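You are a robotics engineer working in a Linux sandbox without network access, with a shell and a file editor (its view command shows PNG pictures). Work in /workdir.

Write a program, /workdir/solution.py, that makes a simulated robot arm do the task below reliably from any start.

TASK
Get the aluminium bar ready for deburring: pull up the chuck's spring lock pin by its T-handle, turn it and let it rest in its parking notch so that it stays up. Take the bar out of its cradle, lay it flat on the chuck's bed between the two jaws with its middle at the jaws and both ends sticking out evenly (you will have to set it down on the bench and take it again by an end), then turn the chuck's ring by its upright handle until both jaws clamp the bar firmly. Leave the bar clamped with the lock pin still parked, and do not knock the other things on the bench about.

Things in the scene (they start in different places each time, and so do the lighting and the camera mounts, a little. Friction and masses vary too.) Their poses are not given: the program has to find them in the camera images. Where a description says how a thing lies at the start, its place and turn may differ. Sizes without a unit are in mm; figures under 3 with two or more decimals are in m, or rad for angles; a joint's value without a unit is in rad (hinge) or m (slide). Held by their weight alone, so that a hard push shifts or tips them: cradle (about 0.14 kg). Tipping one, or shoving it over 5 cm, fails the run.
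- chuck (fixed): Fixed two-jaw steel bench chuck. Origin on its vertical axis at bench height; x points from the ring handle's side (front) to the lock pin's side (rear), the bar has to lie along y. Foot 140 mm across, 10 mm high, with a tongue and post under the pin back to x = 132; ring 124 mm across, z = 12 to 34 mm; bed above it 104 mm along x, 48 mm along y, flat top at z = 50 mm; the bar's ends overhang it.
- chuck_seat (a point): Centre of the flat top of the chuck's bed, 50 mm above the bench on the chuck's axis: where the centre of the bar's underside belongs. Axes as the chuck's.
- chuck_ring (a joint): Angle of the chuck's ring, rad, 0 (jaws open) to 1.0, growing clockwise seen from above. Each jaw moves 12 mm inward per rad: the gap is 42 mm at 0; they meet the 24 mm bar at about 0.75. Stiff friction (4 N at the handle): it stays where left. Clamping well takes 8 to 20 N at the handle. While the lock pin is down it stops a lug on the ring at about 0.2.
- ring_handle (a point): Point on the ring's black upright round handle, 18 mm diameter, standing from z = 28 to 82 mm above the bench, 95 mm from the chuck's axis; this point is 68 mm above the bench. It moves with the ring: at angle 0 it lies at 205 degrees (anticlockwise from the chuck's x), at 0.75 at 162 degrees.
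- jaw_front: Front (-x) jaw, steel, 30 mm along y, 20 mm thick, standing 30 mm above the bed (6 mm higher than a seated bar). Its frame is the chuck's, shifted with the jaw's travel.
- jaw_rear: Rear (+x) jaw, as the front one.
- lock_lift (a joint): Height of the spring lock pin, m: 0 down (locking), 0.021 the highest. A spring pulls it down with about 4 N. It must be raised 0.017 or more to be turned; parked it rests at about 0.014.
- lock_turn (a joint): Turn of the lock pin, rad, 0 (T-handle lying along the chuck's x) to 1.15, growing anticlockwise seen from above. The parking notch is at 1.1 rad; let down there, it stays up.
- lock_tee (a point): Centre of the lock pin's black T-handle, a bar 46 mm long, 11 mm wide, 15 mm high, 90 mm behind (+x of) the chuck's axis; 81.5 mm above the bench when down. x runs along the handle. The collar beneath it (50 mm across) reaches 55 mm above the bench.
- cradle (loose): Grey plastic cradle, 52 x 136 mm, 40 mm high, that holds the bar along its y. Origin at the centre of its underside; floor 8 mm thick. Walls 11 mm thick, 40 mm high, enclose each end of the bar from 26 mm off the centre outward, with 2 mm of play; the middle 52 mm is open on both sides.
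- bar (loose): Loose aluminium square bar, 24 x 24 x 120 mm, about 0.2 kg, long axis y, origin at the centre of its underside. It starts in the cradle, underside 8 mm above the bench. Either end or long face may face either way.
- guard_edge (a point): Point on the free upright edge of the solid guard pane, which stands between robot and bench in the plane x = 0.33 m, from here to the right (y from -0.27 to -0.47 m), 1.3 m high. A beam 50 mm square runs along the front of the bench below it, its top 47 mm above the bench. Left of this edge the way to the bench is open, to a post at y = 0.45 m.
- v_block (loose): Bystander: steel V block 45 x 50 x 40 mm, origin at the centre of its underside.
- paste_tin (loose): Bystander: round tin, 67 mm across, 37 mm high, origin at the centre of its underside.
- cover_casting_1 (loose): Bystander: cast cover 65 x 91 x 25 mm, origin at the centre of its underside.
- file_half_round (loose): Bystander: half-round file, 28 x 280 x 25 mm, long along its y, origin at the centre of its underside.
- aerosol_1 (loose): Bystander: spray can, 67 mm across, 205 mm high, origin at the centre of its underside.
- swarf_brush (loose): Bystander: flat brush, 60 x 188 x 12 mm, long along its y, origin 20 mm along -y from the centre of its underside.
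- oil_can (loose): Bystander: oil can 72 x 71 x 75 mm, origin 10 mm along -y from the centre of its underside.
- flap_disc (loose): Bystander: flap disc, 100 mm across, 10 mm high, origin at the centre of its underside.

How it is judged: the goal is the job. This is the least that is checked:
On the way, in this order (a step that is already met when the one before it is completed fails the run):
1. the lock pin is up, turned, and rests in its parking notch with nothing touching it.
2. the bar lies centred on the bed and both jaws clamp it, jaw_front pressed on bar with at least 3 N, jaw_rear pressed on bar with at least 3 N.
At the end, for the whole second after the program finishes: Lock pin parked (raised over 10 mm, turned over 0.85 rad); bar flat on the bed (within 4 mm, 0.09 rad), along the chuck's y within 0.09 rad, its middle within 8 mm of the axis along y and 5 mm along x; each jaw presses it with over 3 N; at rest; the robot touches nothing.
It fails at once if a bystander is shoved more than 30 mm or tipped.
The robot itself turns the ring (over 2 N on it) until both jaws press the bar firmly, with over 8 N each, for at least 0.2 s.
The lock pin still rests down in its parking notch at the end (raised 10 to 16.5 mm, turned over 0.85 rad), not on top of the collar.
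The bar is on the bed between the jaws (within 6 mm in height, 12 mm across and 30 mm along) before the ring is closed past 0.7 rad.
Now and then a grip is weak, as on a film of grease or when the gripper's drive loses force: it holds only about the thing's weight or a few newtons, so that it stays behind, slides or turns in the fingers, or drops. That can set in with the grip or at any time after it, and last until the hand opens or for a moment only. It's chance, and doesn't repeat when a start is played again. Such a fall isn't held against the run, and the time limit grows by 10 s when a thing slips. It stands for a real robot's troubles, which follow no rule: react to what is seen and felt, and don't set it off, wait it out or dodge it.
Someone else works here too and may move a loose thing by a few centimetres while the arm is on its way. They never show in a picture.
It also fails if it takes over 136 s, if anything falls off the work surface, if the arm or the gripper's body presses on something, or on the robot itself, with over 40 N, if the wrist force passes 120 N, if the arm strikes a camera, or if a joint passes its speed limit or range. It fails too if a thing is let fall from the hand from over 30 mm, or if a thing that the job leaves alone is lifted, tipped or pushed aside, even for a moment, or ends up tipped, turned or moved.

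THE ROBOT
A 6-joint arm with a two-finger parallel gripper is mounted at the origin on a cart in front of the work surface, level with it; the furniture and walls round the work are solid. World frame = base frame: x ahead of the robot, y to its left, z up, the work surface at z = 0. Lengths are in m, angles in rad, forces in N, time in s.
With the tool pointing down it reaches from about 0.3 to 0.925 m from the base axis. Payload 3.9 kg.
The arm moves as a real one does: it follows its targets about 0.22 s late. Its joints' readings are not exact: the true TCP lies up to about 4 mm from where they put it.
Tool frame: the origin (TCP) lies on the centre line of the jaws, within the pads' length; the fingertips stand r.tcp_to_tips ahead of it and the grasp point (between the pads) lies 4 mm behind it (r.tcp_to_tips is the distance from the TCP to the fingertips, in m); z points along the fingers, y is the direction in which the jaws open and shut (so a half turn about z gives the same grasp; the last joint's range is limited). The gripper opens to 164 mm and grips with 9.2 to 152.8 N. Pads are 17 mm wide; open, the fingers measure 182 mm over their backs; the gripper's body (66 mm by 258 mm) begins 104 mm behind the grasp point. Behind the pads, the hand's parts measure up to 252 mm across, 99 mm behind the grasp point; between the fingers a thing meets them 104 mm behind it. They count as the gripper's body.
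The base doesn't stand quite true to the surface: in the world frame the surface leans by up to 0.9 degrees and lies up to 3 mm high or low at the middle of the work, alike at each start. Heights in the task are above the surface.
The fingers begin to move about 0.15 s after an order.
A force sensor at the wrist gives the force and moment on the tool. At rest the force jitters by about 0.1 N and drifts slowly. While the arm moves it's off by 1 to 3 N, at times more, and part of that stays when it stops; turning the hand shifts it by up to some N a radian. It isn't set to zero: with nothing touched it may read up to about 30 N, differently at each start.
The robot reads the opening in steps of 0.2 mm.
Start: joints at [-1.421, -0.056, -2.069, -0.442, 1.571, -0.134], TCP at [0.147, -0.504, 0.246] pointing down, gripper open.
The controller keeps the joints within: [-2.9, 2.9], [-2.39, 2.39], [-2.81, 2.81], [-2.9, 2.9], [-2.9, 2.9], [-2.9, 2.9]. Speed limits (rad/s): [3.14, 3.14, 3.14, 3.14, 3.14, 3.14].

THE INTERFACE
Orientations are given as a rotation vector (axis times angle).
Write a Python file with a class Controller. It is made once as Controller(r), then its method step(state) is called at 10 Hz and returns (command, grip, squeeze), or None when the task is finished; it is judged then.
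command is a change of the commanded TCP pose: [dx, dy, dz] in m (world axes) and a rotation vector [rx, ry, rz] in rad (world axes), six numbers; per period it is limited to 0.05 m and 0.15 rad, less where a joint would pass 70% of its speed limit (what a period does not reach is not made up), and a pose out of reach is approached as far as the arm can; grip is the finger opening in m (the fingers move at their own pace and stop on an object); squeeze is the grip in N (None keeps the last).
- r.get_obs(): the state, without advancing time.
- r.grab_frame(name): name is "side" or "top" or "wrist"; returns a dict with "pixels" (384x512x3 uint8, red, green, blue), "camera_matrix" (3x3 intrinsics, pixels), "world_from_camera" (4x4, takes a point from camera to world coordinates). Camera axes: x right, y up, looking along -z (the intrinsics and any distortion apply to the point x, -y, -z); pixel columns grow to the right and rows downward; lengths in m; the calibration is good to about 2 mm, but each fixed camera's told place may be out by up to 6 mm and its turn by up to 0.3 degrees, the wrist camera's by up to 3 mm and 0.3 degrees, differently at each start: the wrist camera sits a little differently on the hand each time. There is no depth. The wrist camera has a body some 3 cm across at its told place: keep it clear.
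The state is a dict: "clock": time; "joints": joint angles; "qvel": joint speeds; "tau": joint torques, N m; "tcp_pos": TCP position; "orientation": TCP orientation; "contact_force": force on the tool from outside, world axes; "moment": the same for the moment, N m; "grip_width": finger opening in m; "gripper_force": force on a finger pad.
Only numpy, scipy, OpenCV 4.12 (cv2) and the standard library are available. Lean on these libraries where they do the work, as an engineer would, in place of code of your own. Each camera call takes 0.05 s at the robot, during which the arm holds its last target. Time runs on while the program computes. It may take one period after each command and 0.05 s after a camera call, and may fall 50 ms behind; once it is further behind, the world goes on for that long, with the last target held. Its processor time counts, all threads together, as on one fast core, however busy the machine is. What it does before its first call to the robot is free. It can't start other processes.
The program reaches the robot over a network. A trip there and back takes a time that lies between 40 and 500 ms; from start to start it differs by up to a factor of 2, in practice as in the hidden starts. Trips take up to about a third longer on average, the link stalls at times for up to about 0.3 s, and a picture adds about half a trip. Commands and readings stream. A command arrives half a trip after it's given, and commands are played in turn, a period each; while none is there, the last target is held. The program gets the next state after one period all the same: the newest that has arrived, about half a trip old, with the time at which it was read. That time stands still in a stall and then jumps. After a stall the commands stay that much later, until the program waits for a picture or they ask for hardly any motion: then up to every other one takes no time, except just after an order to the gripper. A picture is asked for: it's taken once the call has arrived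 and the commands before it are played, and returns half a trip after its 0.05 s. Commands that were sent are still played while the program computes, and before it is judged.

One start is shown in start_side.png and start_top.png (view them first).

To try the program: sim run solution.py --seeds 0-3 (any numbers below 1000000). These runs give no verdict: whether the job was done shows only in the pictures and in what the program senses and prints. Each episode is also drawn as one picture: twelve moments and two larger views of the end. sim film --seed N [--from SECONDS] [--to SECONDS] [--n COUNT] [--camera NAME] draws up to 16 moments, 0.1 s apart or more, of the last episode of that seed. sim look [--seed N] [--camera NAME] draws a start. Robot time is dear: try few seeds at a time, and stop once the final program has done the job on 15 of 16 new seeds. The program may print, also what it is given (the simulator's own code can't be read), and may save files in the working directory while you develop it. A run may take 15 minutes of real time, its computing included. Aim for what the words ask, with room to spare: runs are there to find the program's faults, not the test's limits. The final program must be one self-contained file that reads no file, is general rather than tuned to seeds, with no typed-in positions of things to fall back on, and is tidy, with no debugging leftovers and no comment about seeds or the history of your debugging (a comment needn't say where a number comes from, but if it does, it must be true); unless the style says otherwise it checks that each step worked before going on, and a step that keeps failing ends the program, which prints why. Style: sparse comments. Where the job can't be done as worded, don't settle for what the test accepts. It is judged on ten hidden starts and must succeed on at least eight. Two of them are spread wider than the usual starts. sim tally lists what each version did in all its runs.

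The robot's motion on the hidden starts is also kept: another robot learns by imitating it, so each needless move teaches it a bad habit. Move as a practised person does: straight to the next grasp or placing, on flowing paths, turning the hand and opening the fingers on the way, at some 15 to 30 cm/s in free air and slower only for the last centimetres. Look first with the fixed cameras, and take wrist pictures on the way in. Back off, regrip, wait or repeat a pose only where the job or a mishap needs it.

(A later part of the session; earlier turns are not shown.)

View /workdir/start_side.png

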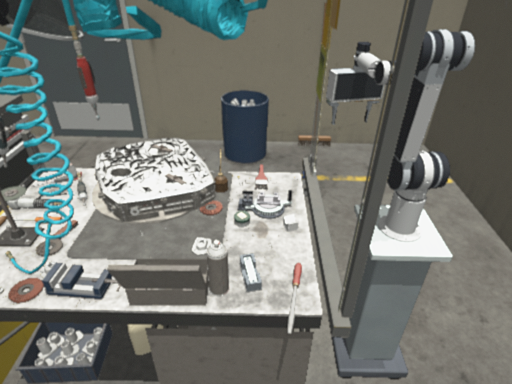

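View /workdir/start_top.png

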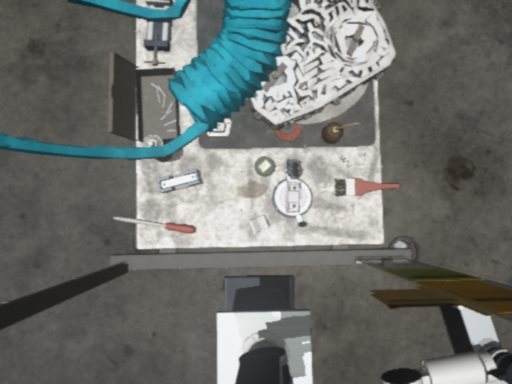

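```bash
cd /workdir && cat -n solution.py | sed -n 1,480p
```

```bash
cd /workdir && cat -n solution.py | sed -n 481,1000p
```

```text
     1	"""Park the chuck's lock pin, move the bar from its cradle to the chuck, and clamp it."""
     2	import cv2
     3	import numpy as np
     4	from scipy.ndimage import map_coordinates
     5	from scipy.optimize import least_squares
     6	from scipy.spatial.transform import Rotation
     7	
     8	cv2.setNumThreads(1)
     9	MM = 1e-3
    10	
    11	
    12	def pose(xyz, yaw=0.0, pitch=0.0, roll=0.0):
    13	    cy, sy, cp, sp, cr, sr = (f(a) for a in (yaw, pitch, roll) for f in (np.cos, np.sin))
    14	    return np.array([[cy * cp, cy * sp * sr - sy * cr, cy * sp * cr + sy * sr, xyz[0]],
    15	                     [sy * cp, sy * sp * sr + cy * cr, sy * sp * cr - cy * sr, xyz[1]],
    16	                     [-sp, cp * sr, cp * cr, xyz[2]],
    17	                     [0, 0, 0, 1]])
    18	
    19	
    20	def apply(frame, points):
    21	    return np.asarray(points) @ frame[:3, :3].T + frame[:3, 3]
    22	
    23	
    24	def unit(angle):
    25	    return np.array([np.cos(angle), np.sin(angle), 0.0])
    26	
    27	
    28	def wrap(angle, period=2 * np.pi):
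    29	    return (angle + period / 2) % period - period / 2
    30	
    31	
    32	# An edge model is an (n, 2, 3) array of short strokes. Seen from the camera,
    33	# the brighter side lies to the left of each stroke.
    34	
    35	def polyline(corners, step=4.0):
    36	    strokes = []
    37	    corners = np.array(corners, float)
    38	    for a, b in zip(corners[:-1], corners[1:]):
    39	        length = np.linalg.norm(b - a)
    40	        n = max(1, round(length / step))
    41	        mid = a + (np.arange(n)[:, None] + 0.5) / n * (b - a)
    42	        strokes.append(np.stack([mid, mid + 0.1 * (b - a) / length], 1))
    43	    return np.concatenate(strokes) * MM
    44	
    45	
    46	def circle(x, y, z, radius, n, bright=True):
    47	    a = np.linspace(0, 2 * np.pi, n, endpoint=False)[:, None] + [0, 0.01 if bright else -0.01]
    48	    return np.stack([x + radius * np.cos(a), y + radius * np.sin(a), z + 0 * a], -1) * MM
    49	
    50	
    51	def rectangle(hx, hy, z, bright=True, step=4.0):
    52	    corners = [(hx, hy, z), (-hx, hy, z), (-hx, -hy, z), (hx, -hy, z), (hx, hy, z)]
    53	    return polyline(corners if bright else corners[::-1], step)
    54	
    55	
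    56	class View:
    57	    """One calibrated picture."""
    58	
    59	    def __init__(self, frame):
    60	        self.rgb = frame["pixels"]
    61	        self.gray = cv2.cvtColor(self.rgb, cv2.COLOR_RGB2GRAY).astype(np.float32)
    62	        self.K = frame["camera_matrix"]
    63	        self.camera = frame["world_from_camera"]
    64	        self.clear = np.ones(self.gray.shape, np.uint8)
    65	        self.tool = None
    66	
    67	    def project(self, points):
    68	        local = (np.asarray(points) - self.camera[:3, 3]) @ self.camera[:3, :3] * (1, -1, -1)
    69	        return (local @ self.K[:2].T) / local[..., 2:]
    70	
    71	    def hide(self, points):
    72	        hull = cv2.convexHull(np.round(self.project(points)).astype(np.int32))
    73	        cv2.fillConvexPoly(self.clear, hull, 0)
    74	
    75	    def rectify(self, image, corner, shape, z, cell):
    76	        """Resample onto a level plane: columns along x, rows along y."""
    77	        quad = np.float32([(0, 0), (100, 0), (100, 100), (0, 100)])
    78	        pixels = self.project(np.c_[corner + quad * cell, np.full(4, z)])
    79	        warp = cv2.getPerspectiveTransform(quad, pixels.astype(np.float32))
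    80	        return cv2.warpPerspective(image, warp, tuple(shape), flags=cv2.INTER_LINEAR | cv2.WARP_INVERSE_MAP)
    81	
    82	    def outline(self, frame, cloud):
    83	        """Strokes round the silhouette of a dark convex body, in the body's frame."""
    84	        pixels = self.project(apply(frame, cloud)).astype(np.float32)
    85	        hull = cv2.convexHull(pixels, clockwise=False, returnPoints=False).ravel()
    86	        loop = np.r_[hull, hull[0]]
    87	        along = np.r_[0, np.cumsum(np.linalg.norm(np.diff(pixels[loop], axis=0), axis=1))]
    88	        at = np.arange(0, along[-1] - 0.2, 2.5)[:, None] + [0, 0.1]
    89	        return np.stack([np.interp(at, along, c) for c in cloud[loop].T], -1)
    90	
    91	    def edges(self, strokes, reach, either_way=False):
    92	        """Per stroke: the edge found across it, its normal, its contrast, and whether it is in sight."""
    93	        ends = self.project(strokes)
    94	        along = ends[:, 1] - ends[:, 0]
    95	        along /= np.linalg.norm(along, axis=1, keepdims=True) + 1e-12
    96	        normal = along[:, ::-1] * (1, -1)
    97	        steps = np.arange(-reach - 1.5, reach + 1.6, 0.5)
    98	        line = ends[:, :1] + steps[:, None] * normal[:, None]
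    99	        profile = np.mean([map_coordinates(self.gray, (line + k * along[:, None]).T[::-1], order=1).T
   100	                           for k in (-1, 0, 1)], 0)
   101	        seen = map_coordinates(self.clear, line.T[::-1], order=0).all(0)
   102	        rise = profile[:, 4:] - profile[:, :-4]
   103	        if either_way:
   104	            rise = np.maximum(rise, -0.5 * rise)
   105	        contrast = rise / (profile[:, 4:] + profile[:, :-4] + 20)
   106	        steps = steps[2:-2]
   107	        peak = (rise[:, 1:-1] >= rise[:, :-2]) & (rise[:, 1:-1] > rise[:, 2:])
   108	        merit = peak * np.minimum(contrast[:, 1:-1], 0.2) * (1 - 0.6 * (steps[1:-1] / reach) ** 2)
   109	        row, best = np.arange(len(line)), merit.argmax(1) + 1
   110	        a, b, c = (rise[row, best + k] for k in (-1, 0, 1))
   111	        shift = steps[best] + np.clip(0.25 * (c - a) / np.maximum(2 * b - a - c, 1e-6), -0.25, 0.25)
   112	        strength = np.where(seen & (merit.max(1) > 0), contrast[row, best], 0)
   113	        return ends[:, 0] + shift[:, None] * normal, normal, strength, seen
   114	
   115	    def search(self, strokes, centre, half, yaws, cell):
   116	        """Best (x, y, z, yaw) of a level model near centre, and its score from 0 to 1."""
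   117	        z = centre[2] + strokes[:, 0, 2].mean()
   118	        eye = self.camera[:3, 3]
   119	        size = int(np.linalg.norm(strokes[..., :2], axis=-1).max() * 1.15 / cell) + 3
   120	        span = np.int32(np.broadcast_to(half, 2) / cell)
   121	        grid = (centre[:2] - (span + size) * cell, (2 * (span + size) + 1).tolist(), z, cell)
   122	        flat = cv2.GaussianBlur(np.log(self.rectify(self.gray, *grid) + 10), (0, 0), 0.8)
   123	        slope = np.dstack([cv2.Sobel(flat, -1, 1, 0), cv2.Sobel(flat, -1, 0, 1)]) / 8
   124	        slope /= np.sqrt((slope ** 2).sum(2, keepdims=True) + 0.05 ** 2)
   125	        slope *= cv2.erode(self.rectify(self.clear, *grid), np.ones((3, 3)))[..., None]
   126	        best = (-1.0, None)
   127	        for yaw in yaws:
   128	            rays = apply(pose(centre, yaw), strokes) - eye
   129	            ends = (eye + rays * (z - eye[2]) / rays[..., 2:] - centre)[..., :2] / cell + size
   130	            along = ends[:, 1] - ends[:, 0]
   131	            normal = along[:, ::-1] * (-1, 1) / np.linalg.norm(along, axis=1, keepdims=True)
   132	            template = np.zeros((2 * size + 1, 2 * size + 1, 2), np.float32)
   133	            column, row = np.clip(np.round(ends[:, 0]).astype(int), 0, 2 * size).T
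   134	            np.add.at(template, (row, column), normal / len(normal))
   135	            _, score, _, at = cv2.minMaxLoc(cv2.matchTemplate(slope, template, cv2.TM_CCORR))
   136	            if score > best[0]:
   137	                best = (score, np.r_[centre[:2] + (at - span) * cell, centre[2], yaw])
   138	        return best[1], best[0]
   139	
   140	    def fit(self, frames, parts, start, spread, reaches=(5, 3, 2, 2), either_way=False, tolerance=1.0):
   141	        """Fit parameters to edges. frames(params) places each part: strokes, or a dark body's points.
   142	
   143	        Returns the parameters and, per part, the share of its visible edge that was found.
   144	        """
   145	        params = np.array(start, float)
   146	        for reach in reaches:
   147	            placed = frames(params)
   148	            models = [p if p.ndim == 3 else self.outline(f, p) for f, p in zip(placed, parts)]
   149	            found, normal, strength, seen = self.edges(
   150	                np.concatenate([apply(f, m) for f, m in zip(placed, models)]), reach, either_way)
   151	            weight = np.clip((strength - 0.015) / 0.08, 0, 1)
   152	
   153	            def gaps(scaled):
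   154	                points = [apply(f, m[:, 0]) for f, m in zip(frames(start + scaled * spread), models)]
   155	                return ((self.project(np.concatenate(points)) - found) * normal).sum(1)
   156	
   157	            def residuals(scaled):
   158	                gap = gaps(scaled)
   159	                return np.r_[weight * gap / (1 + (gap / (0.25 * reach)) ** 2) ** 0.4, scaled]
   160	
   161	            scaled = least_squares(residuals, (params - start) / spread, method="lm", ftol=1e-3).x
   162	            params = start + scaled * spread
   163	        good = (np.abs(gaps(scaled)) < tolerance) & (weight > 0.15)
   164	        cuts = np.cumsum([len(m) for m in models])[:-1]
   165	        return params, [g.sum() / max(s.sum(), 0.3 * len(s))
   166	                        for g, s in zip(np.split(good, cuts), np.split(seen, cuts))]
   167	
   168	
   169	def dots(offsets, z, radius):
   170	    return np.concatenate([circle(x, 0, z, radius, 16, bright=False) for x in offsets])
   171	
   172	
   173	def tee_cloud():
   174	    a = np.linspace(0, 2 * np.pi, 24, endpoint=False)
   175	    y, z = (np.sign(c) * np.abs(c) ** 0.6 for c in (np.cos(a), np.sin(a)))
   176	    return np.concatenate([np.c_[x + 0 * a, k * 5.6 * y, k * 8.5 * z - 0.5]
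   177	                           for x, k in ((-22.8, 0.65), (-20.8, 1), (20.8, 1), (22.8, 0.65))]) * MM
   178	
   179	
   180	def pad_edges(opening):
   181	    strokes = []
   182	    for side in (-1, 1):
   183	        face, back = side * (opening / MM / 2 - 0.4), side * (opening / MM / 2 + 2.3)
   184	        for line, step in (([(8.1, back, -43), (8.1, back, 0)], 3),
   185	                           ([(6, face, 3.9), (-6, face, 3.9)], 1.5),
   186	                           ([(-7.1, face, 2), (-7.1, face, -18)], 4),
   187	                           ([(8.1, back - side * 0.7, 3.3), (8.1, face + side * 0.7, 3.3)], 0.4)):
   188	            strokes.append(polyline(line[::-side], step))
   189	    return np.concatenate(strokes)
   190	
   191	
   192	def box_points(xs, ys, zs):
   193	    return np.array(np.meshgrid(xs, ys, zs), float).reshape(3, -1).T * MM
   194	
   195	
   196	# Shapes are given in mm. The bar's frame here has its origin at the bar's centre and x along its length.
   197	BAR_FACE = rectangle(59.7, 11.8, 12)
   198	BAR_HOLES = dots((-50, 50), 12, 4.3)
   199	BAR_EDGE_UP = polyline([(59.7, 16.2, 0), (-59.7, 16.2, 0), (-59.7, 0, 16.5), (-59.7, -16.2, 0),
   200	                        (59.7, -16.2, 0), (59.7, 0, 16.5), (59.7, 16.2, 0)])
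   201	BAR_IN_CRADLE = np.concatenate([BAR_FACE, BAR_HOLES[::2], rectangle(68, 26, 10, False, 8)])
   202	BAR_SIDES = {"holes": [BAR_FACE, BAR_HOLES], "plain": [BAR_FACE], "edge": [BAR_EDGE_UP]}
   203	RIM = circle(0, 0, 31, 61.8, 90)
   204	HUB = circle(0, 0, 36, 46.6, 60, bright=False)
   205	HUB = HUB[np.abs(HUB[:, 0, 1]) > 0.033]
   206	SLOTS = np.concatenate([polyline([(-46 * s, y, 50), (46 * s, y, 50)])
   207	                        for s, y in ((1, 20.5), (-1, 17.5), (-1, -20.5), (1, -17.5))])
   208	SCREW = dots([0], 80, 5.7)
   209	TEE = tee_cloud()
   210	HANDLE = np.concatenate([circle(0, 0, z, r, 24)[:, 0] for z, r in ((-40, 8.8), (12, 8.8), (14, 7))])
   211	CHUCK_FROM_AFAR = np.concatenate([
   212	    RIM[::2], circle(0, 0, 10, 70, 40, bright=False), circle(-89, -33, 70, 9, 12, bright=False),
   213	    polyline([(70, 22, 50), (131, 22, 50), (131, -22, 50), (70, -22, 50)])])
   214	BAR_SOLID = box_points(np.linspace(-60, 60, 7), (-12, 12), (-12, 12))
   215	HAND_BODY = np.concatenate([box_points((-33, 0, 33), np.linspace(-129, 129, 14), (-103, -135, -170, -205)),
   216	                            box_points((66, 97), (-16, 16), (-210,))])
   217	FOREARM = np.concatenate([box_points(np.linspace(-47, 47, 5), (-75, 85), (-47,)),
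   218	                          box_points(np.arange(-250, -50, 25), (-34, 34), (0,))])
   219	FINGERS = box_points((-8.5, 8.5), (-32, -22, 22, 32), (8, -8, -24, -40, -70))
   220	
   221	BAR_WIDTH, TEE_WIDTH, HANDLE_WIDTH = 0.024, 0.011, 0.018
   222	BED, CRADLE_FLOOR = 0.050, 0.008
   223	PIN_PARKED, PIN_RAISED, PIN_NOTCH = 0.014, 0.0212, 1.11
   224	RING_MEETS_BAR = 0.75
   225	GUARD_X, GUARD_EDGE_Y, POST_Y = 0.33, -0.27, 0.45
   226	CAN_RADIUS, CAN_HEIGHT = 0.0335, 0.205
   227	
   228	WORK_CENTRE, WORK_HALF = np.array([0.55, 0.0, 0.0]), np.array([0.2, 0.4])
   229	MAP_CELL = 0.004
   230	MAP_CORNER = WORK_CENTRE[:2] - WORK_HALF
   231	MAP_SHAPE = np.round(2 * WORK_HALF / MAP_CELL).astype(int).tolist()
   232	MAP_POINTS = MAP_CORNER + MAP_CELL * np.dstack(np.meshgrid(*map(np.arange, MAP_SHAPE)))
   233	
   234	UP = np.array([0, 0, 1.0, 0, 0])
   235	END_GRIP, GRIP_RISE = 0.042, 0.004
   236	HOVER, LOOKOUT = 0.14, 0.16
   237	BAR_OPENING = 0.045
   238	MARGIN = 0.02
   239	SURE, LIKELY = 0.84, 0.62
   240	TILTS = np.linspace(-0.6, 0.6, 13)
   241	SEAT_TOLERANCE = (0.008, 0.005, 0.005, 0.2, 0.08)
   242	CLAMP_FORCE = 12.0
   243	PERIOD, SPEED, ACCELERATION = 0.1, 0.28, 0.7
   244	METRES_PER_UNIT = np.array([1, 1, 1, 0.21, 0.25])
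   245	
   246	
   247	class Failure(Exception):
   248	    """The job can't go on."""
   249	
   250	
   251	class Mishap(Exception):
   252	    """A step went wrong and may be tried again."""
   253	
   254	
   255	class Chuck:
   256	    """The chuck as last seen: x, y, z, yaw, pitch, roll, ring angle, pin turn, pin lift."""
   257	
   258	    def __init__(self, place):
   259	        self.params = np.r_[place, 0, 0, 0.08, 0, 0]
   260	        self.located = False
   261	
   262	    yaw = property(lambda self: self.params[3])
   263	    ring = property(lambda self: self.params[6])
   264	    turn = property(lambda self: self.params[7])
   265	    lift = property(lambda self: self.params[8])
   266	    parked = property(lambda self: self.turn > PIN_NOTCH - 0.04)
   267	
   268	    def at(self, point):
   269	        return apply(pose(self.params[:3], *self.params[3:6]), point)
   270	
   271	    @staticmethod
   272	    def handle(ring):
   273	        return 0.095 * unit(np.radians(205) - ring) + (0, 0, 0.068)
   274	
   275	    @staticmethod
   276	    def frames(params):
   277	        base, (ring, turn, lift) = pose(params[:3], *params[3:6]), params[6:]
   278	        jaw = 0.031 - 0.012 * ring
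   279	        return [base, base, base, base @ pose((-jaw, 0, 0)), base @ pose((jaw, 0, 0)),
   280	                base @ pose((0.09, 0, 0.0815 + lift), turn), base @ pose(Chuck.handle(ring))]
   281	
   282	    def observe(self, view, part, guesses):
   283	        """Refit to a wrist picture, trying guesses {index: value} until the part is matched."""
   284	        spread = np.array([0.002, 0.002, 0.001, 0.004, 0.002, 0.002, 0.05, 0.08, 0.001])
   285	        if part != "tee":
   286	            spread[7:] = 1e-5
   287	        if not self.located:
   288	            self.params[:4], _ = view.search(np.concatenate([RIM, HUB, SLOTS]), self.params[:3], 0.035,
   289	                                             self.yaw + np.arange(-0.24, 0.25, 0.04), 0.0015)
   290	            spread[:6], spread[8] = (0.005, 0.005, 0.004, 0.05, 0.012, 0.008), 1e-4
   291	        parts = {"rim": RIM, "hub": HUB, "slots": SLOTS, "front": SCREW, "rear": SCREW,
   292	                 "tee": TEE, "handle": HANDLE}
   293	        best = (0, None)
   294	        for guess in [{}] + guesses:
   295	            start = self.params.copy()
   296	            start[list(guess)] = list(guess.values())
   297	            params, found = view.fit(self.frames, list(parts.values()), start, spread)
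   298	            share = found[list(parts).index(part)]
   299	            if np.mean(found[:3]) > 0.45 and share > best[0]:
   300	                best = (share, params)
   301	            if best[0] > 0.65:
   302	                break
   303	        if best[0] < 0.5:
   304	            raise Mishap(f"the chuck's {part} was not recognised")
   305	        self.params, self.located = best[1], True
   306	
   307	    def see_pin(self, view):
   308	        self.observe(view, "tee", [{7: 0, 8: 0}, {7: PIN_NOTCH, 8: PIN_PARKED}]
   309	                     + [{7: turn, 8: 0.017} for turn in np.arange(0.15, 1.1, 0.18)])
   310	
   311	    def see_ring(self, view):
   312	        self.observe(view, "handle", [{6: ring} for ring in np.arange(0, 0.85, 0.07)])
   313	
   314	    def blocks(self):
   315	        parts = [((0, 0), 0, 0, 0.07, 0.037), ((0, 0), 0.052, 0.024, 0, BED),
   316	                 ((-0.036, 0), 0.016, 0.015, 0, 0.08), ((0.036, 0), 0.016, 0.015, 0, 0.08),
   317	                 ((0.098, 0), 0.034, 0.025, 0, 0.062), ((0.09, 0), 0, 0, 0.024, 0.103),
   318	                 (self.handle(self.ring)[:2], 0, 0, 0.009, 0.082)]
   319	        return [(*self.at((*xy, 0))[:2], self.yaw, hx, hy, radius, top + self.params[2])
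   320	                for xy, hx, hy, radius, top in parts]
   321	
   322	    def seated_error(self, bar):
   323	        """How far the bar is from its seat: across, along, height, yaw, pitch."""
   324	        offset = (bar[:3] - self.at((0, 0, BED + BAR_WIDTH / 2))) @ pose((0, 0, 0), self.yaw)[:3, :3]
   325	        return np.abs(np.r_[offset, wrap(bar[3] - self.yaw - np.pi / 2, np.pi), bar[4]])
   326	
   327	
   328	# A bar pose is (x, y, z, yaw, pitch) of its centre.
   329	
   330	def bar_frame(bar):
   331	    return pose(bar[:3], bar[3], bar[4])
   332	
   333	
   334	def find_bar(view, centre, half, yaws, heights, pitch=0.0, cell=0.002):
   335	    """The best match for the bar near centre: its quality, its pose, and the side that is up."""
   336	    def frames(params):
   337	        # The outline's apparent size depends on the light, so the holes set the scale.
   338	        frame = bar_frame(params)
   339	        return [frame * (1 + params[5], 1 + params[6], 1, 1), frame]
   340	
   341	    spread = np.array([0.005, 0.005, 0.01, 0.05, 0.2 if pitch else 1e-4, 0.003, 0.04])
   342	    best = (0, None, None)
   343	    for side, parts in BAR_SIDES.items():
   344	        model = apply(pose((0, 0, 0), 0, pitch), np.concatenate(parts))
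   345	        for z in heights:
   346	            place = view.search(model, np.r_[centre[:2], z], half, yaws, cell)[0]
   347	            params, found = view.fit(frames, parts, np.r_[place, pitch, 0, 0], spread, (6, 4, 3, 2, 2), tolerance=1.3)
   348	            quality = 0.6 * found[0] + 0.4 * found[1] if side == "holes" else 0.92 * found[0] ** 2
   349	            quality *= abs(params[6]) < 0.12
   350	            if quality > best[0]:
   351	                best = (quality, params[:5], side)
   352	            if quality > SURE:
   353	                return best
   354	    return best
   355	
   356	
   357	def distance_to(blocks, points):
   358	    """Distance of each point to the nearest upright block (x, y, yaw, half x, half y, rounding, top)."""
   359	    x, y, yaw, hx, hy, radius, top = np.array(blocks).T
   360	    dx, dy = points[..., :1] - x, points[..., 1:2] - y
   361	    u = np.abs(dx * np.cos(yaw) + dy * np.sin(yaw)) - hx
   362	    v = np.abs(dy * np.cos(yaw) - dx * np.sin(yaw)) - hy
   363	    beside = np.hypot(np.maximum(u, 0), np.maximum(v, 0)) + np.minimum(np.maximum(u, v), 0) - radius
   364	    return np.maximum(beside, points[..., 2:] - top).min(-1)
   365	
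   366	
   367	def find_can(top, side):
   368	    """Place of the spray can: a plain dark wall under a bright dome."""
   369	    x, y = np.meshgrid(np.arange(0.42, 0.80, 0.005), np.arange(-0.42, 0.43, 0.005))
   370	    spots = np.c_[x.ravel(), y.ravel(), np.zeros(x.size)]
   371	    heights = np.arange(0.01, 0.16, 0.02)
   372	    score = 0
   373	    for view, weight in ((top, 0.3), (side, 1.0)):
   374	        image = cv2.GaussianBlur(np.log(view.gray + 10), (0, 0), 1.0)
   375	        toward = (view.camera[:3, 3] - spots) * (1, 1, 0)
   376	        toward /= np.linalg.norm(toward, axis=1, keepdims=True)
   377	        across = np.cross(toward, (0, 0, 1))
   378	
   379	        def shade(angle, radius, z):
   380	            at = spots + radius * (np.cos(angle) * toward + np.sin(angle) * across) + (0, 0, z)
   381	            return cv2.remap(image, view.project(at).astype(np.float32)[None], None, cv2.INTER_LINEAR)
   382	
   383	        steps = [shade(a, 0.039, z) - shade(a, 0.028, z) for a in (-1.57, 1.57) for z in heights]
   384	        steps += [shade(a, 0.041, 0) - shade(a, CAN_RADIUS, 0.008) for a in np.linspace(-1, 1, 5)]
   385	        steps += [shade(a, 0.029, 0.176) - shade(a, CAN_RADIUS, 0.158) for a in np.linspace(-1.2, 1.2, 11)]
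   386	        wall = np.diff([[shade(a, CAN_RADIUS, z) for a in (-0.7, 0, 0.7)] for z in heights], axis=0)
   387	        score += weight * (np.tanh(np.array(steps) / 0.25).mean(0) - np.tanh(np.abs(wall) / 0.15).mean((0, 1)))
   388	    return spots[score.argmax()]
   389	
   390	
   391	def clutter_map(top, side):
   392	    """How strongly each cell of the bench shows an outline, from 0 to 2."""
   393	    total = 0
   394	    for view in (top, side):
   395	        image = cv2.GaussianBlur(np.log(view.rgb.astype(np.float32) + 20), (0, 0), 0.6)
   396	        edges = cv2.morphologyEx(image, cv2.MORPH_GRADIENT, np.ones((3, 3))).max(2)
   397	        flat = view.rectify(edges, MAP_CORNER, MAP_SHAPE, 0.012, MAP_CELL)
   398	        total += np.clip((flat / (np.percentile(flat, 35) + 0.01) - 2) / 1.5, 0, 1)
   399	    return np.float32(total)
   400	
   401	
   402	# A hand pose is (x, y, z, heading, tilt). The heading points to the camera's side of the
   403	# hand, and a positive tilt leans the hand that way.
   404	
   405	def tool_frame(hand):
   406	    return pose(hand[:3], hand[3], hand[4], np.pi)
   407	
   408	
   409	def arm_points(hand):
   410	    """Points on the gripper's body, the wrist and the forearm, which lies to the right of the hand."""
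   411	    frame = tool_frame(hand)
   412	    wrist = apply(frame, (0, 0, -0.297))
   413	    swing = np.arctan2(wrist[1], wrist[0]) - np.arcsin(0.07 / np.hypot(*wrist[:2]))
   414	    left = unit(swing + np.pi / 2)
   415	    link = np.cross(frame[:3, 2], left)
   416	    joint = wrist - 0.07 * left - 0.223 * link / np.linalg.norm(link)
   417	    return np.r_[apply(frame, HAND_BODY), apply(pose(joint, swing), FOREARM),
   418	                 np.linspace(wrist, joint + 0.07 * left, 8) - 0.036 * left]
   419	
   420	
   421	def hand_pose(frame, near):
   422	    """The hand pose for a tool frame, with its heading nearest to near."""
   423	    heading = near + wrap(np.arctan2(frame[1, 0], frame[0, 0]) - near)
   424	    return np.r_[frame[:3, 3], heading, -np.arcsin(frame[2, 0])]
   425	
   426	
   427	def backed_off(hand, distance):
   428	    return np.r_[apply(tool_frame(hand), (0, 0, -distance)), hand[3:]]
   429	
   430	
   431	def raised_to(hand, z):
   432	    return np.r_[hand[:2], z, hand[3:]]
   433	
   434	
   435	def headings(point, angle):
   436	    """The headings along a line's angle that the last joint can give at this point."""
   437	    middle = np.arctan2(point[1], point[0]) - 0.14
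   438	    options = middle + wrap(angle - middle, np.pi) + np.array([-np.pi, 0, np.pi])
   439	    return options[np.abs(options - middle) < 2.55]
   440	
   441	
   442	def timed_path(waypoints, speed, blend, landing):
   443	    """One pose per period through rounded corners; landing is the time constant of the final slow-down."""
   444	    points = np.array(waypoints) * METRES_PER_UNIT
   445	    points = points[np.r_[True, np.linalg.norm(np.diff(points, axis=0), axis=1) > 1e-6]]
   446	    if len(points) < 2:
   447	        return []
   448	    corners = [points[:1]]
   449	    t = np.linspace(0, 1, 25)[:, None]
   450	    for i in range(1, len(points) - 1):
   451	        legs = points[i - 1] - points[i], points[i + 1] - points[i]
   452	        shares = 0.6 if i == 1 else 0.5, 0.6 if i == len(points) - 2 else 0.5
   453	        a, b = (leg * min(share, blend / np.linalg.norm(leg)) for leg, share in zip(legs, shares))
   454	        corners.append(points[i] + (1 - t) ** 2 * a + t ** 2 * b)
   455	    curve = np.concatenate(corners + [points[-1:]])
   456	    along = np.r_[0, np.cumsum(np.linalg.norm(np.diff(curve, axis=0), axis=1))]
   457	    s, ds = np.linspace(0, along[-1], max(8, int(along[-1] / 0.002)), retstep=True)
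   458	    curve = np.stack([np.interp(s, along, c) for c in curve.T], 1)
   459	    bend = np.linalg.norm(np.gradient(np.gradient(curve, ds, axis=0), ds, axis=0), axis=1)
   460	    limit = np.minimum(speed, np.sqrt(1.5 * ACCELERATION / (bend + 1e-6)))
   461	    limit = np.minimum(limit, 0.02 + (s[-1] - s) / landing)
   462	    limit[[0, -1]] = 0
   463	    v = np.sqrt((limit ** 2 + 2 * ACCELERATION * np.abs(s[:, None] - s)).min(1))
   464	    times = np.r_[0, np.cumsum(2 * ds / (v[1:] + v[:-1]))]
   465	    ticks = np.linspace(0, times[-1], int(np.ceil(times[-1] / PERIOD)) + 1)[1:]
   466	    return np.stack([np.interp(ticks, times, c) for c in curve.T], 1) / METRES_PER_UNIT
   467	
   468	
   469	class Controller:
   470	    def __init__(self, r):
   471	        self.r = r
   472	        self.state = r.get_obs()
   473	        self.start = np.eye(4)
   474	        self.start[:3, :3] = Rotation.from_rotvec(self.state["orientation"]).as_matrix()
   475	        self.start[:3, 3] = self.state["tcp_pos"]
   476	        self.hand, self.turned = hand_pose(self.start, 0), self.start[:3, :3]
   477	        self.opening, self.squeeze = self.state["grip_width"], 30.0
   478	        self.idle_force = self.state["contact_force"]
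   479	        self.gripped = None
   480	        self.in_hand = None
```

```text
   481	        self.bar_lost, self.side_up = False, "holes"
   482	        self.inspected, self.skew = False, 0.0
   483	        self.script = self.job()
   484	
   485	    def step(self, state):
   486	        self.state = state
   487	        try:
   488	            return next(self.script), self.opening, self.squeeze
   489	        except StopIteration:
   490	            return None
   491	        except Failure as failure:
   492	            print(f"Stopped: {failure}")
   493	            return None
   494	
   495	    # The job
   496	
   497	    def job(self):
   498	        self.survey()
   499	        yield from self.attempt("park the lock pin", self.park_pin, 5)
   500	        yield from self.attempt("lay the bar in the chuck", self.load_bar, 7)
   501	        if self.chuck.turn < PIN_NOTCH - 0.2:
   502	            yield from self.attempt("park the lock pin", self.park_pin, 3)
   503	        yield from self.attempt("clamp the bar", self.clamp, 5)
   504	        print("Done: the bar is clamped and the lock pin is parked.")
   505	
   506	    def attempt(self, name, task, tries):
   507	        for _ in range(tries):
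   508	            try:
   509	                return (yield from task())
   510	            except Mishap as mishap:
   511	                reason = str(mishap)
   512	                print(f"{self.state['clock']:.1f} s, trying to {name}: {reason}")
   513	            yield from self.recover()
   514	        raise Failure(f"could not {name} in {tries} tries; last, {reason}")
   515	
   516	    def park_pin(self):
   517	        chuck = self.chuck
   518	        self.opening, self.inspected = 0.032, False
   519	        viewpoint = np.r_[chuck.at((0.02, 0, 0.18)), chuck.yaw, 0]
   520	        yield from self.move(*self.way_past_guard(viewpoint), blend=0.1)
   521	        chuck.see_pin(self.look())
   522	        if chuck.parked:
   523	            return
   524	
   525	        def stages(tilt):
   526	            steps = [(chuck.turn, chuck.lift), *((turn, PIN_RAISED) for turn in np.linspace(chuck.turn, PIN_NOTCH, 6)),
   527	                     (PIN_NOTCH, PIN_PARKED)]
   528	            return [np.r_[chuck.at((0.09, 0, 0.082 + lift)), chuck.yaw + turn, tilt] for turn, lift in steps]
   529	
   530	        tilt = min(TILTS, key=lambda tilt: 4 * abs(tilt) + self.crowding(stages(tilt)))
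   531	        grasp, raised, *_, turned, lowered = stages(tilt)
   532	        yield from self.descend(grasp)
   533	        yield from self.grip(TEE_WIDTH, 35)
   534	        yield from self.move(raised, speed=0.07)
   535	        yield from self.hold(1)
   536	        yield from self.move(turned, speed=0.22, guard=35)
   537	        yield from self.hold(1)
   538	        yield from self.move(lowered, speed=0.04, guard=35)
   539	        yield from self.hold(1)
   540	        yield from self.release(0.032)
   541	        yield from self.move(backed_off(self.hand, 0.06))
   542	        chuck.params[7:] = PIN_NOTCH, PIN_PARKED
   543	        chuck.see_pin(self.look())
   544	        if not chuck.parked:
   545	            raise Mishap("the pin is not in its notch")
   546	
   547	    def load_bar(self):
   548	        yield from self.locate_bar()
   549	        if self.side_up == "edge":
   550	            yield from self.pick()
   551	            yield from self.lay_on_bench()
   552	            yield from self.move(raised_to(self.hand, 0.1))
   553	            self.bar_lost = False
   554	            yield from self.locate_bar()
   555	        if not self.bar_seated():
   556	            by_end = yield from self.pick()
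   557	            if not by_end:
   558	                yield from self.lay_on_bench()
   559	                yield from self.regrip_by_end()
   560	            yield from self.place()
   561	        self.plan_turn()
   562	        yield from self.inspect(self.handle_grasp(self.chuck.ring))
   563	
   564	    def clamp(self):
   565	        chuck = self.chuck
   566	        if not self.inspected:
   567	            yield from self.inspect(self.handle_grasp(chuck.ring))
   568	        self.inspected = False
   569	        grasp = self.handle_grasp(chuck.ring)
   570	        yield from self.descend(grasp)
   571	        yield from self.grip(HANDLE_WIDTH, 13)
   572	        angle = max(chuck.ring, RING_MEETS_BAR + 0.015)
   573	        yield from self.move(*map(self.handle_grasp, np.linspace(chuck.ring, angle, 10)), speed=0.14, guard=45)
   574	        while True:
   575	            hand = self.state["tcp_pos"] - chuck.params[:3]
   576	            reached = wrap(chuck.yaw + np.radians(205) - np.arctan2(hand[1], hand[0]))
   577	            push = self.force @ unit(chuck.yaw + np.radians(295) - reached)
   578	            if push > CLAMP_FORCE and reached > RING_MEETS_BAR - 0.02:
   579	                break
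   580	            if push > 30 or angle > RING_MEETS_BAR + 0.18:
   581	                raise Mishap(f"the ring took {push:.0f} N at {reached:.2f} rad")
   582	            self.check_grip()
   583	            angle += 0.0035
   584	            yield self.command(self.handle_grasp(angle))
   585	        yield from self.hold(1)
   586	        yield from self.release(0.04)
   587	        chuck.params[6] = RING_MEETS_BAR
   588	        yield from self.inspect(self.hand)
   589	        if chuck.ring < RING_MEETS_BAR - 0.015:
   590	            raise Mishap("the jaws have not met the bar")
   591	
   592	    # Handling the bar
   593	
   594	    def locate_bar(self):
   595	        """Bring the hand over the bar and measure its pose, following it if it has been moved."""
   596	        self.opening = BAR_OPENING
   597	        if self.bar_lost:
   598	            yield from self.search_for_bar()
   599	        self.bar_lost = True
   600	        for _ in range(2):
   601	            expected = self.bar
   602	            grasp, _ = self.plan_grasp(expected)
   603	            over = np.r_[expected[:3] - 0.025 * unit(grasp[3]), grasp[3:]]
   604	            yield from self.move(*self.way_to(backed_off(over, 0.08 / np.cos(over[4]))))
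   605	            yaws = expected[3] + np.arange(-0.7, 0.71, 0.05)
   606	            quality, bar, side_up = find_bar(self.look(), expected, 0.06, yaws, [expected[2]], expected[4])
   607	            if quality < LIKELY:
   608	                raise Mishap("the bar is not where it was seen")
   609	            self.note_bar(bar, side_up)
   610	            if np.linalg.norm(bar[:2] - expected[:2]) < 0.025:
   611	                return
   612	
   613	    def search_for_bar(self):
   614	        """Look from higher up, first where the bar was last known, allowing for it to rest on other things."""
   615	        stations = [np.clip(self.bar[:2], (0.47, -0.15), (0.62, 0.25))] + [(0.52, y) for y in (-0.15, 0.05, 0.25)]
   616	        for x, y in stations:
   617	            heading = min(headings((x, y), self.hand[3]), key=lambda h: abs(h - self.hand[3]))
   618	            yield from self.move(np.r_[(x, y, 0.25) - 0.04 * unit(heading), heading, 0])
   619	            view, matches = self.look(), []
   620	            for pitch, heights in ((0, (0.012, 0.05, 0.09)), (0.3, (0.04, 0.075)), (0.6, (0.05,))):
   621	                yaws = np.arange(0, 2 * np.pi if pitch else np.pi, 0.08)
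   622	                matches.append(find_bar(view, (x, y), 0.17, yaws, self.bench + np.array(heights), pitch, 0.0025))
   623	                if matches[-1][0] > SURE:
   624	                    break
   625	            quality, bar, side_up = max(matches, key=lambda match: match[0])
   626	            if quality > LIKELY:
   627	                return self.note_bar(bar, side_up)
   628	        raise Failure("the bar is nowhere to be seen")
   629	
   630	    def note_bar(self, bar, side_up):
   631	        if abs(bar[4]) < 0.06:
   632	            bar[4] = 0
   633	        self.bar, self.side_up = bar, side_up
   634	        in_cradle = bar[4] == 0 and abs(bar[2] - self.bench - CRADLE_FLOOR - BAR_WIDTH / 2) < 0.004
   635	        if in_cradle or self.cradle is None:
   636	            self.cradle = bar.copy()
   637	
   638	    def plan_grasp(self, bar):
   639	        """The handiest grasp with room for the hand, and whether it is by an end."""
   640	        options = []
   641	        for heading in headings(bar, bar[3]):
   642	            along = np.cos(heading - bar[3])
   643	            onward = np.abs(self.place_headings() - heading).min()
   644	            for by_end in (False, True):
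   645	                point = apply(bar_frame(bar), (-END_GRIP * along * by_end, 0, -0.003 if self.side_up == "edge" else GRIP_RISE))
   646	                for lean in TILTS:
   647	                    grasp = np.r_[point + (0, 0, 0.003 * abs(lean)), heading, bar[4] * along + lean]
   648	                    path = np.linspace(self.hand, backed_off(grasp, 0.12), 5)[1:]
   649	                    cost = (0.3 * (abs(heading - self.hand[3]) + onward) + 3 * abs(lean) + 2 * (not by_end)
   650	                            + self.crowding([*path, grasp + 0.06 * UP, grasp]) + self.crowding([grasp], FINGERS, 0.004)
   651	                            + 4 * self.clutter_at(point + FINGERS @ pose((0, 0, 0), heading)[:3, :3].T))
   652	                    options.append((cost, grasp, by_end))
   653	        return min(options, key=lambda option: option[0])[1:]
   654	
   655	    def pick(self):
   656	        grasp, by_end = self.plan_grasp(self.bar)
   657	        yield from self.descend(grasp)
   658	        yield from self.grip_bar(by_end)
   659	        return by_end
   660	
   661	    def grip_bar(self, by_end):
   662	        yield from self.grip(BAR_WIDTH, 80 if by_end else 30, 0.014 if self.side_up == "edge" else 0.005)
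   663	        self.bar[3:] = self.hand[3], self.bar[4] * np.cos(self.hand[3] - self.bar[3])
   664	        self.in_hand = np.linalg.inv(tool_frame(self.hand)) @ bar_frame(self.bar)
   665	        self.in_hand[1, 3] = 0
   666	
   667	    @property
   668	    def load(self):
   669	        return np.r_[FINGERS, apply(self.in_hand, BAR_SOLID)]
   670	
   671	    def holding(self, bar):
   672	        """The hand pose that puts the held bar at this pose."""
   673	        return hand_pose(bar_frame(bar) @ np.linalg.inv(self.in_hand), bar[3])
   674	
   675	    def lay_on_bench(self):
   676	        spot = self.free_spot() + 0.005 * (self.side_up == "edge") * UP
   677	        down = self.holding(spot)
   678	
   679	        def cost(z):
   680	            way = np.linspace(raised_to(self.hand, z), raised_to(down, z), 8)
   681	            return 10 * z + self.crowding(way) + self.crowding(way, self.load)
   682	
   683	        lowest = max(0.095, min(self.hand[2] + 0.07, HOVER))
   684	        z = min(lowest + np.arange(0, 0.1, 0.02), key=cost)
   685	        try:
   686	            spot[2] += yield from self.set_down(down, raised_to(self.hand, z), raised_to(down, z))
   687	        except Mishap:
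   688	            self.clutter[np.linalg.norm(MAP_POINTS - spot[:2], axis=2) < 0.04] = 2
   689	            raise
   690	        self.bar = spot
   691	        yield from self.release(0.04)
   692	
   693	    def regrip_by_end(self):
   694	        yield from self.move(self.end_grasp(self.bar), speed=0.15)
   695	        yield from self.grip_bar(True)
   696	
   697	    @staticmethod
   698	    def end_grasp(bar):
   699	        return np.r_[apply(bar_frame(bar), (-END_GRIP, 0, GRIP_RISE)), bar[3], 0]
   700	
   701	    def free_spot(self):
   702	        """A pose on clear bench for the bar, with little detour on the way to the chuck."""
   703	        taken = distance_to(self.blocks(), np.dstack([MAP_POINTS, 0 * self.clutter])) < 0.005
   704	        clutter = np.where(taken, np.float32(3), self.clutter)
   705	        detour = sum(np.linalg.norm(MAP_POINTS - end[:2], axis=2) for end in (self.hand, self.chuck.params))
   706	        outside = (np.abs(MAP_POINTS - WORK_CENTRE[:2] + (0.01, 0)) > (0.115, 0.29)).any(2)
   707	        offsets = MAP_CELL * np.dstack(np.meshgrid(*[np.arange(-28, 29)] * 2, 0))
   708	        options = []
   709	        for heading in self.hand[3] + np.arange(-1.5, 1.51, 0.25):
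   710	            gap = distance_to([(0, 0, heading, 0.062, 0.03, 0, 1)], offsets)
   711	            kernel = np.clip(1 - gap / 0.04, 0, 1.2) ** 2
   712	            turning = abs(heading - self.hand[3]) + np.abs(self.place_headings() - heading).min()
   713	            cost = cv2.filter2D(clutter, -1, kernel) + 20 * detour + 2 * turning + 1e4 * outside
   714	            for _ in range(4):
   715	                at = np.unravel_index(cost.argmin(), cost.shape)
   716	                bar = np.r_[MAP_POINTS[at], self.bench + BAR_WIDTH / 2, heading, 0]
   717	                if np.isclose(headings(bar, heading), heading).any():
   718	                    options.append((cost[at] + 20 * self.crowding([self.holding(bar), self.end_grasp(bar)]), bar))
   719	                cost = cost + 1e4 * (np.linalg.norm(MAP_POINTS - bar[:2], axis=2) < 0.05)
   720	        return min(options, key=lambda option: option[0])[1]
   721	
   722	    def place_headings(self):
   723	        return headings(self.chuck.params, self.chuck.yaw + np.pi / 2)
   724	
   725	    def place(self):
   726	        def cost(seat):
   727	            way = np.linspace(lifted, raised_to(self.holding(seat), lifted[2]), 8)
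   728	            return (0.3 * abs(seat[3] - self.hand[3]) + self.crowding([*way, self.holding(seat)])
   729	                    + self.crowding(way, self.load, 0.012))
   730	
   731	        lifted = raised_to(self.hand, max(HOVER, self.hand[2] + 0.05))
   732	        centre = self.chuck.at((0, 0, BED + BAR_WIDTH / 2))
   733	        seat = min((np.r_[centre, heading, 0] for heading in self.place_headings()), key=cost)
   734	        yield from self.move(lifted, raised_to(self.holding(seat), HOVER), blend=0.05)
   735	        view = self.look()
   736	        self.check_in_hand(view)
   737	        view.hide(apply(view.tool @ self.in_hand, 1.05 * BAR_SOLID))
   738	        self.chuck.see_pin(view)
   739	        seat[:3] = self.chuck.at((0, 0, BED + BAR_WIDTH / 2))
   740	        down = self.holding(seat)
   741	        yield from self.set_down(down, raised_to(down, down[2] + 0.05))
   742	        self.bar = seat
   743	        yield from self.release(0.04)
   744	
   745	    def check_in_hand(self, view):
   746	        """Measure how the bar has slid or swung between the pads. A small swing settles out on the bed."""
   747	        def shifted(slip):
   748	            return pose(slip[:3], *slip[3:]) @ self.in_hand
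   749	
   750	        spread = np.array([0.003 if self.side_up == "holes" else 1e-4, 0.0005, 0.001, 0.005, 0.02])
   751	        parts = BAR_SIDES[self.side_up]
   752	        slip, found = view.fit(lambda slip: [view.tool @ shifted(slip)] * 2, parts, np.zeros(5), spread,
   753	                               (10, 6, 4, 3), either_way=True, tolerance=2.0)
   754	        if min(found) < 0.5 or abs(slip[4]) > 0.2:
   755	            raise Mishap("the bar has turned in the fingers")
   756	        self.in_hand = shifted(slip * (1, 0, 1, 0, 0))
   757	
   758	    def set_down(self, down, *via):
   759	        """Lower the bar until it is felt to rest; returns how much higher than planned that was."""
   760	        # The last stretch is slow enough to stop short of a bar that has dropped out of the fingers.
   761	        yield from self.move(*via, down + 0.015 * UP, blend=0.03, landing=0.12, guard=20)
   762	        free = []
   763	        while self.hand[2] > down[2] - 0.008:
   764	            self.check_grip()
   765	            above = self.state["tcp_pos"][2] - down[2]
   766	            if above > 0.006 or not free:
   767	                free.append(self.force[2])
   768	                if self.force[2] > 20:
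   769	                    raise Mishap("the bar met something on the way down")
   770	            elif self.force[2] - np.median(free[-5:]) > 3.5:
   771	                yield self.command(raised_to(down, down[2] + above + 0.0003))
   772	                return above
   773	            yield self.command(self.hand - np.clip(0.45 * (self.hand[2] - down[2] - 0.001), 0.0003, 0.0017) * UP)
   774	        raise Mishap("the bar met no support")
   775	
   776	    def bar_seated(self):
   777	        return self.side_up != "edge" and (self.chuck.seated_error(self.bar) < SEAT_TOLERANCE).all()
   778	
   779	    # The ring
   780	
   781	    def handle_grasp(self, ring):
   782	        """Pads facing along the handle's path, camera toward the chuck."""
   783	        return np.r_[self.chuck.at(Chuck.handle(ring)), self.chuck.yaw + np.radians(25) - ring + self.skew, 0]
   784	
   785	    def plan_turn(self):
   786	        """Skew the hand on the handle only as far as room for it requires."""
   787	        self.skew = 0
   788	        sweep = np.array([self.handle_grasp(ring) for ring in np.linspace(self.chuck.ring, 0.85, 5)])
   789	        self.skew = min(np.linspace(-0.6, 0.6, 13),
   790	                        key=lambda skew: abs(skew) + self.crowding(sweep + (0, 0, 0, skew, 0)))
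   791	
   792	    def inspect(self, below):
   793	        """Look at ring and bar from above the handle; the bar must be on its seat."""
   794	        self.opening = 0.04
   795	        yield from self.move(raised_to(self.hand, max(self.hand[2], HOVER)), raised_to(below, LOOKOUT), blend=0.04)
   796	        view = self.look()
   797	        yaws = self.chuck.yaw + np.pi / 2 + np.arange(-0.3, 0.31, 0.05)
   798	        quality, bar, side_up = find_bar(view, self.bar, 0.03, yaws, [self.bar[2]])
   799	        if quality < LIKELY:
   800	            raise Mishap("the bar is not on the bed")
   801	        self.bar, self.side_up = bar, side_up
   802	        view.hide(apply(bar_frame(bar), BAR_SOLID * 1.05))
   803	        self.chuck.see_ring(view)
   804	        if not self.bar_seated():
   805	            raise Mishap("the bar is off its seat")
   806	        self.inspected = True
   807	
   808	    # Seeing
   809	
   810	    def survey(self):
   811	        top, side, wrist = (View(self.r.grab_frame(name)) for name in ("top", "side", "wrist"))
   812	        self.calibrate(wrist)
   813	        place, score = top.search(CHUCK_FROM_AFAR, WORK_CENTRE, WORK_HALF, np.arange(-1, 1.01, 0.1), 0.003)
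   814	        if score < 0.35:
   815	            raise Failure("the chuck is not in the top picture")
   816	        self.chuck = Chuck(place)
   817	        top.hide(self.chuck.at(RIM[:, 0]))
   818	        centre = WORK_CENTRE + (0, 0, CRADLE_FLOOR + BAR_WIDTH / 2)
   819	        place, _ = top.search(BAR_IN_CRADLE, centre, WORK_HALF, np.arange(0, np.pi, 0.09), 0.003)
   820	        self.bar = np.r_[place, 0]
   821	        self.cradle = None
   822	        self.can = find_can(top, side)
   823	        self.clutter = clutter_map(top, side)
   824	
   825	    def calibrate(self, view):
   826	        """Find how the wrist camera really sits on the hand, from the finger pads."""
   827	        def mount(error):
   828	            return self.told_mount @ pose(error[:3], *error[3:])
   829	
   830	        self.told_mount = np.linalg.inv(self.start) @ view.camera
   831	        error, (found,) = view.fit(lambda error: [view.camera @ np.linalg.inv(mount(error))],
   832	                                   [pad_edges(self.state["grip_width"])], np.zeros(6),
   833	                                   np.array([0.002] * 3 + [0.003] * 3), (9, 6, 3, 2, 2))
   834	        self.mount = mount(error) if found > 0.5 else self.told_mount
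   835	
   836	    def look(self):
   837	        """A wrist picture with the hand masked out."""
   838	        view = View(self.r.grab_frame("wrist"))
   839	        self.state = self.r.get_obs()
   840	        self.idle_force = self.state["contact_force"]
   841	        view.tool = view.camera @ np.linalg.inv(self.told_mount)
   842	        view.camera = view.tool @ self.mount
   843	        half = self.state["grip_width"] / MM / 2
   844	        view.hide(apply(view.tool, box_points((-33, 31), (-160, 160), (-108, -170))))
   845	        for side in (-1, 1):
   846	            tip = box_points((-9, 9), side * (half + np.array([-1, 9])), (9,))
   847	            root = box_points((-9, 12), side * (half + np.array([-1, 18])), (-100,))
   848	            view.hide(apply(view.tool, np.r_[tip, root]))
   849	            view.hide(apply(view.tool, box_points((0, 24), side * (half + np.array([0, 64])), (-96,))))
   850	        return view
   851	
   852	    # Keeping clear
   853	
   854	    @property
   855	    def bench(self):
   856	        return self.chuck.params[2] if self.cradle is None else self.cradle[2] - CRADLE_FLOOR - BAR_WIDTH / 2
   857	
   858	    def blocks(self):
   859	        cradle = self.bar if self.cradle is None else self.cradle
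   860	        walls = [(*(cradle[:3] + end * unit(cradle[3]))[:2], cradle[3], 0.021, 0.026, 0, cradle[2] + 0.02)
   861	                 for end in (-0.047, 0.047)]
   862	        return [*self.chuck.blocks(), *walls, (*self.can[:2], 0, 0, 0, CAN_RADIUS, CAN_HEIGHT),
   863	                (GUARD_X, GUARD_EDGE_Y - 0.1, 0, 0.005, 0.1, 0, 1.3),
   864	                (GUARD_X, POST_Y + 0.025, 0, 0.025, 0.025, 0, 1.3)]
   865	
   866	    def crowding(self, hands, carried=None, margin=MARGIN):
   867	        """Cost of bringing the arm, or else the given tool points, nearer than margin to anything."""
   868	        cloud = [arm_points(hand) if carried is None else apply(tool_frame(hand), carried) for hand in hands]
   869	        room = distance_to(self.blocks(), np.array(cloud)).min()
   870	        return max(0, margin - room) / 0.002 + 100 * (room < 0.002)
   871	
   872	    def clutter_at(self, points):
   873	        cells = (points[:, :2] - MAP_CORNER) / MAP_CELL
   874	        return map_coordinates(self.clutter, cells.T[::-1], order=1).mean()
   875	
   876	    def way_to(self, goal):
   877	        """Waypoints to the goal: straight, or over the top if something is in between."""
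   878	        def cost(way):
   879	            legs = np.concatenate([np.linspace(a, b, 8) for a, b in zip([self.hand, *way], way)])
   880	            return len(way) + self.crowding(legs) + self.crowding(legs, FINGERS)
   881	
   882	        top = max(self.hand[2], goal[2] + 0.03, HOVER)
   883	        return min([[goal], [raised_to(goal, top), goal]], key=cost)
   884	
   885	    def way_past_guard(self, goal):
   886	        """Waypoints to the goal, swinging in close to the base if the pane is still in the way."""
   887	        if self.hand[0] > GUARD_X:
   888	            return [goal]
   889	        edge = np.arctan2(GUARD_EDGE_Y, GUARD_X)
   890	        before, *after = (np.r_[0.275 * unit(edge + a)[:2], 0.235, edge + a, 0] for a in (-0.35, 0.45, 0.6, 0.75))
   891	        return [before, min(after, key=lambda via: self.crowding(np.linspace(via, goal, 10), margin=0.04)), goal]
   892	
   893	    # Moving and gripping
   894	
   895	    @property
   896	    def force(self):
   897	        return self.state["contact_force"] - self.idle_force
   898	
   899	    def command(self, hand):
   900	        turned = tool_frame(hand)[:3, :3]
   901	        change = np.r_[hand[:3] - self.hand[:3], Rotation.from_matrix(turned @ self.turned.T).as_rotvec()]
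   902	        self.hand, self.turned = np.array(hand), turned
   903	        return change
   904	
   905	    def move(self, *waypoints, speed=SPEED, blend=0.06, landing=0.05, guard=np.inf):
   906	        for hand in timed_path([self.hand, *waypoints], speed, blend, landing):
   907	            self.check_grip()
   908	            if np.linalg.norm(self.force) > guard:
   909	                raise Mishap("the hand met an unexpected force")
   910	            yield self.command(hand)
   911	
   912	    def descend(self, grasp):
   913	        lead_in = min(0.06, 0.025 + 0.6 * np.linalg.norm(grasp[:2] - self.hand[:2]))
   914	        yield from self.move(grasp + lead_in * UP, grasp, blend=0.025, landing=0.2, guard=20)
   915	
   916	    def hold(self, periods):
   917	        for _ in range(periods):
   918	            yield np.zeros(6)
   919	
   920	    def grip(self, width, squeeze, slack=0.005):
   921	        yield from self.hold(1)
   922	        self.opening, self.squeeze = 0.0, squeeze
   923	        for _ in range(18):
   924	            yield from self.hold(1)
   925	            if self.state["grip_width"] < width + slack - 0.003:
   926	                self.gripped = (width - 0.003, width + slack)
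   927	                return
   928	        raise Mishap("the fingers did not close")
   929	
   930	    def check_grip(self):
   931	        width = self.state["grip_width"]
   932	        if self.gripped and width > self.gripped[1]:
   933	            self.gripped = (self.gripped[0], np.inf)
   934	            raise Mishap("the fingers were forced apart")
   935	        if self.gripped and width < self.gripped[0]:
   936	            if self.in_hand is not None:
   937	                self.bar[:2], self.in_hand = self.state["tcp_pos"][:2], None
   938	            raise Mishap("the grip was lost")
   939	
   940	    def release(self, opening):
   941	        yield from self.hold(1)
   942	        self.opening, self.gripped, self.in_hand = opening, None, None
   943	        yield from self.hold(3)
   944	
   945	    def recover(self):
   946	        """Take the load off, put down the bar if it is still held, and rise clear."""
   947	        if self.in_hand is None:
   948	            self.opening, self.gripped = BAR_OPENING, None
   949	        yield from self.halt()
   950	        if self.in_hand is not None:
   951	            try:
   952	                yield from self.lay_on_bench()
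   953	            except Mishap as mishap:
   954	                print(f"Putting the bar down: {mishap}")
   955	                yield from self.halt()
   956	        yield from self.release(BAR_OPENING)
   957	        yield from self.move(raised_to(self.hand, max(self.hand[2], HOVER)))
   958	
   959	    def halt(self):
   960	        """Take back whatever part of a descent has not been made."""
   961	        ahead = self.state["tcp_pos"][2] - self.hand[2]
   962	        if ahead > 0.001:
   963	            yield self.command(self.hand + min(ahead, 0.03) * UP)
```

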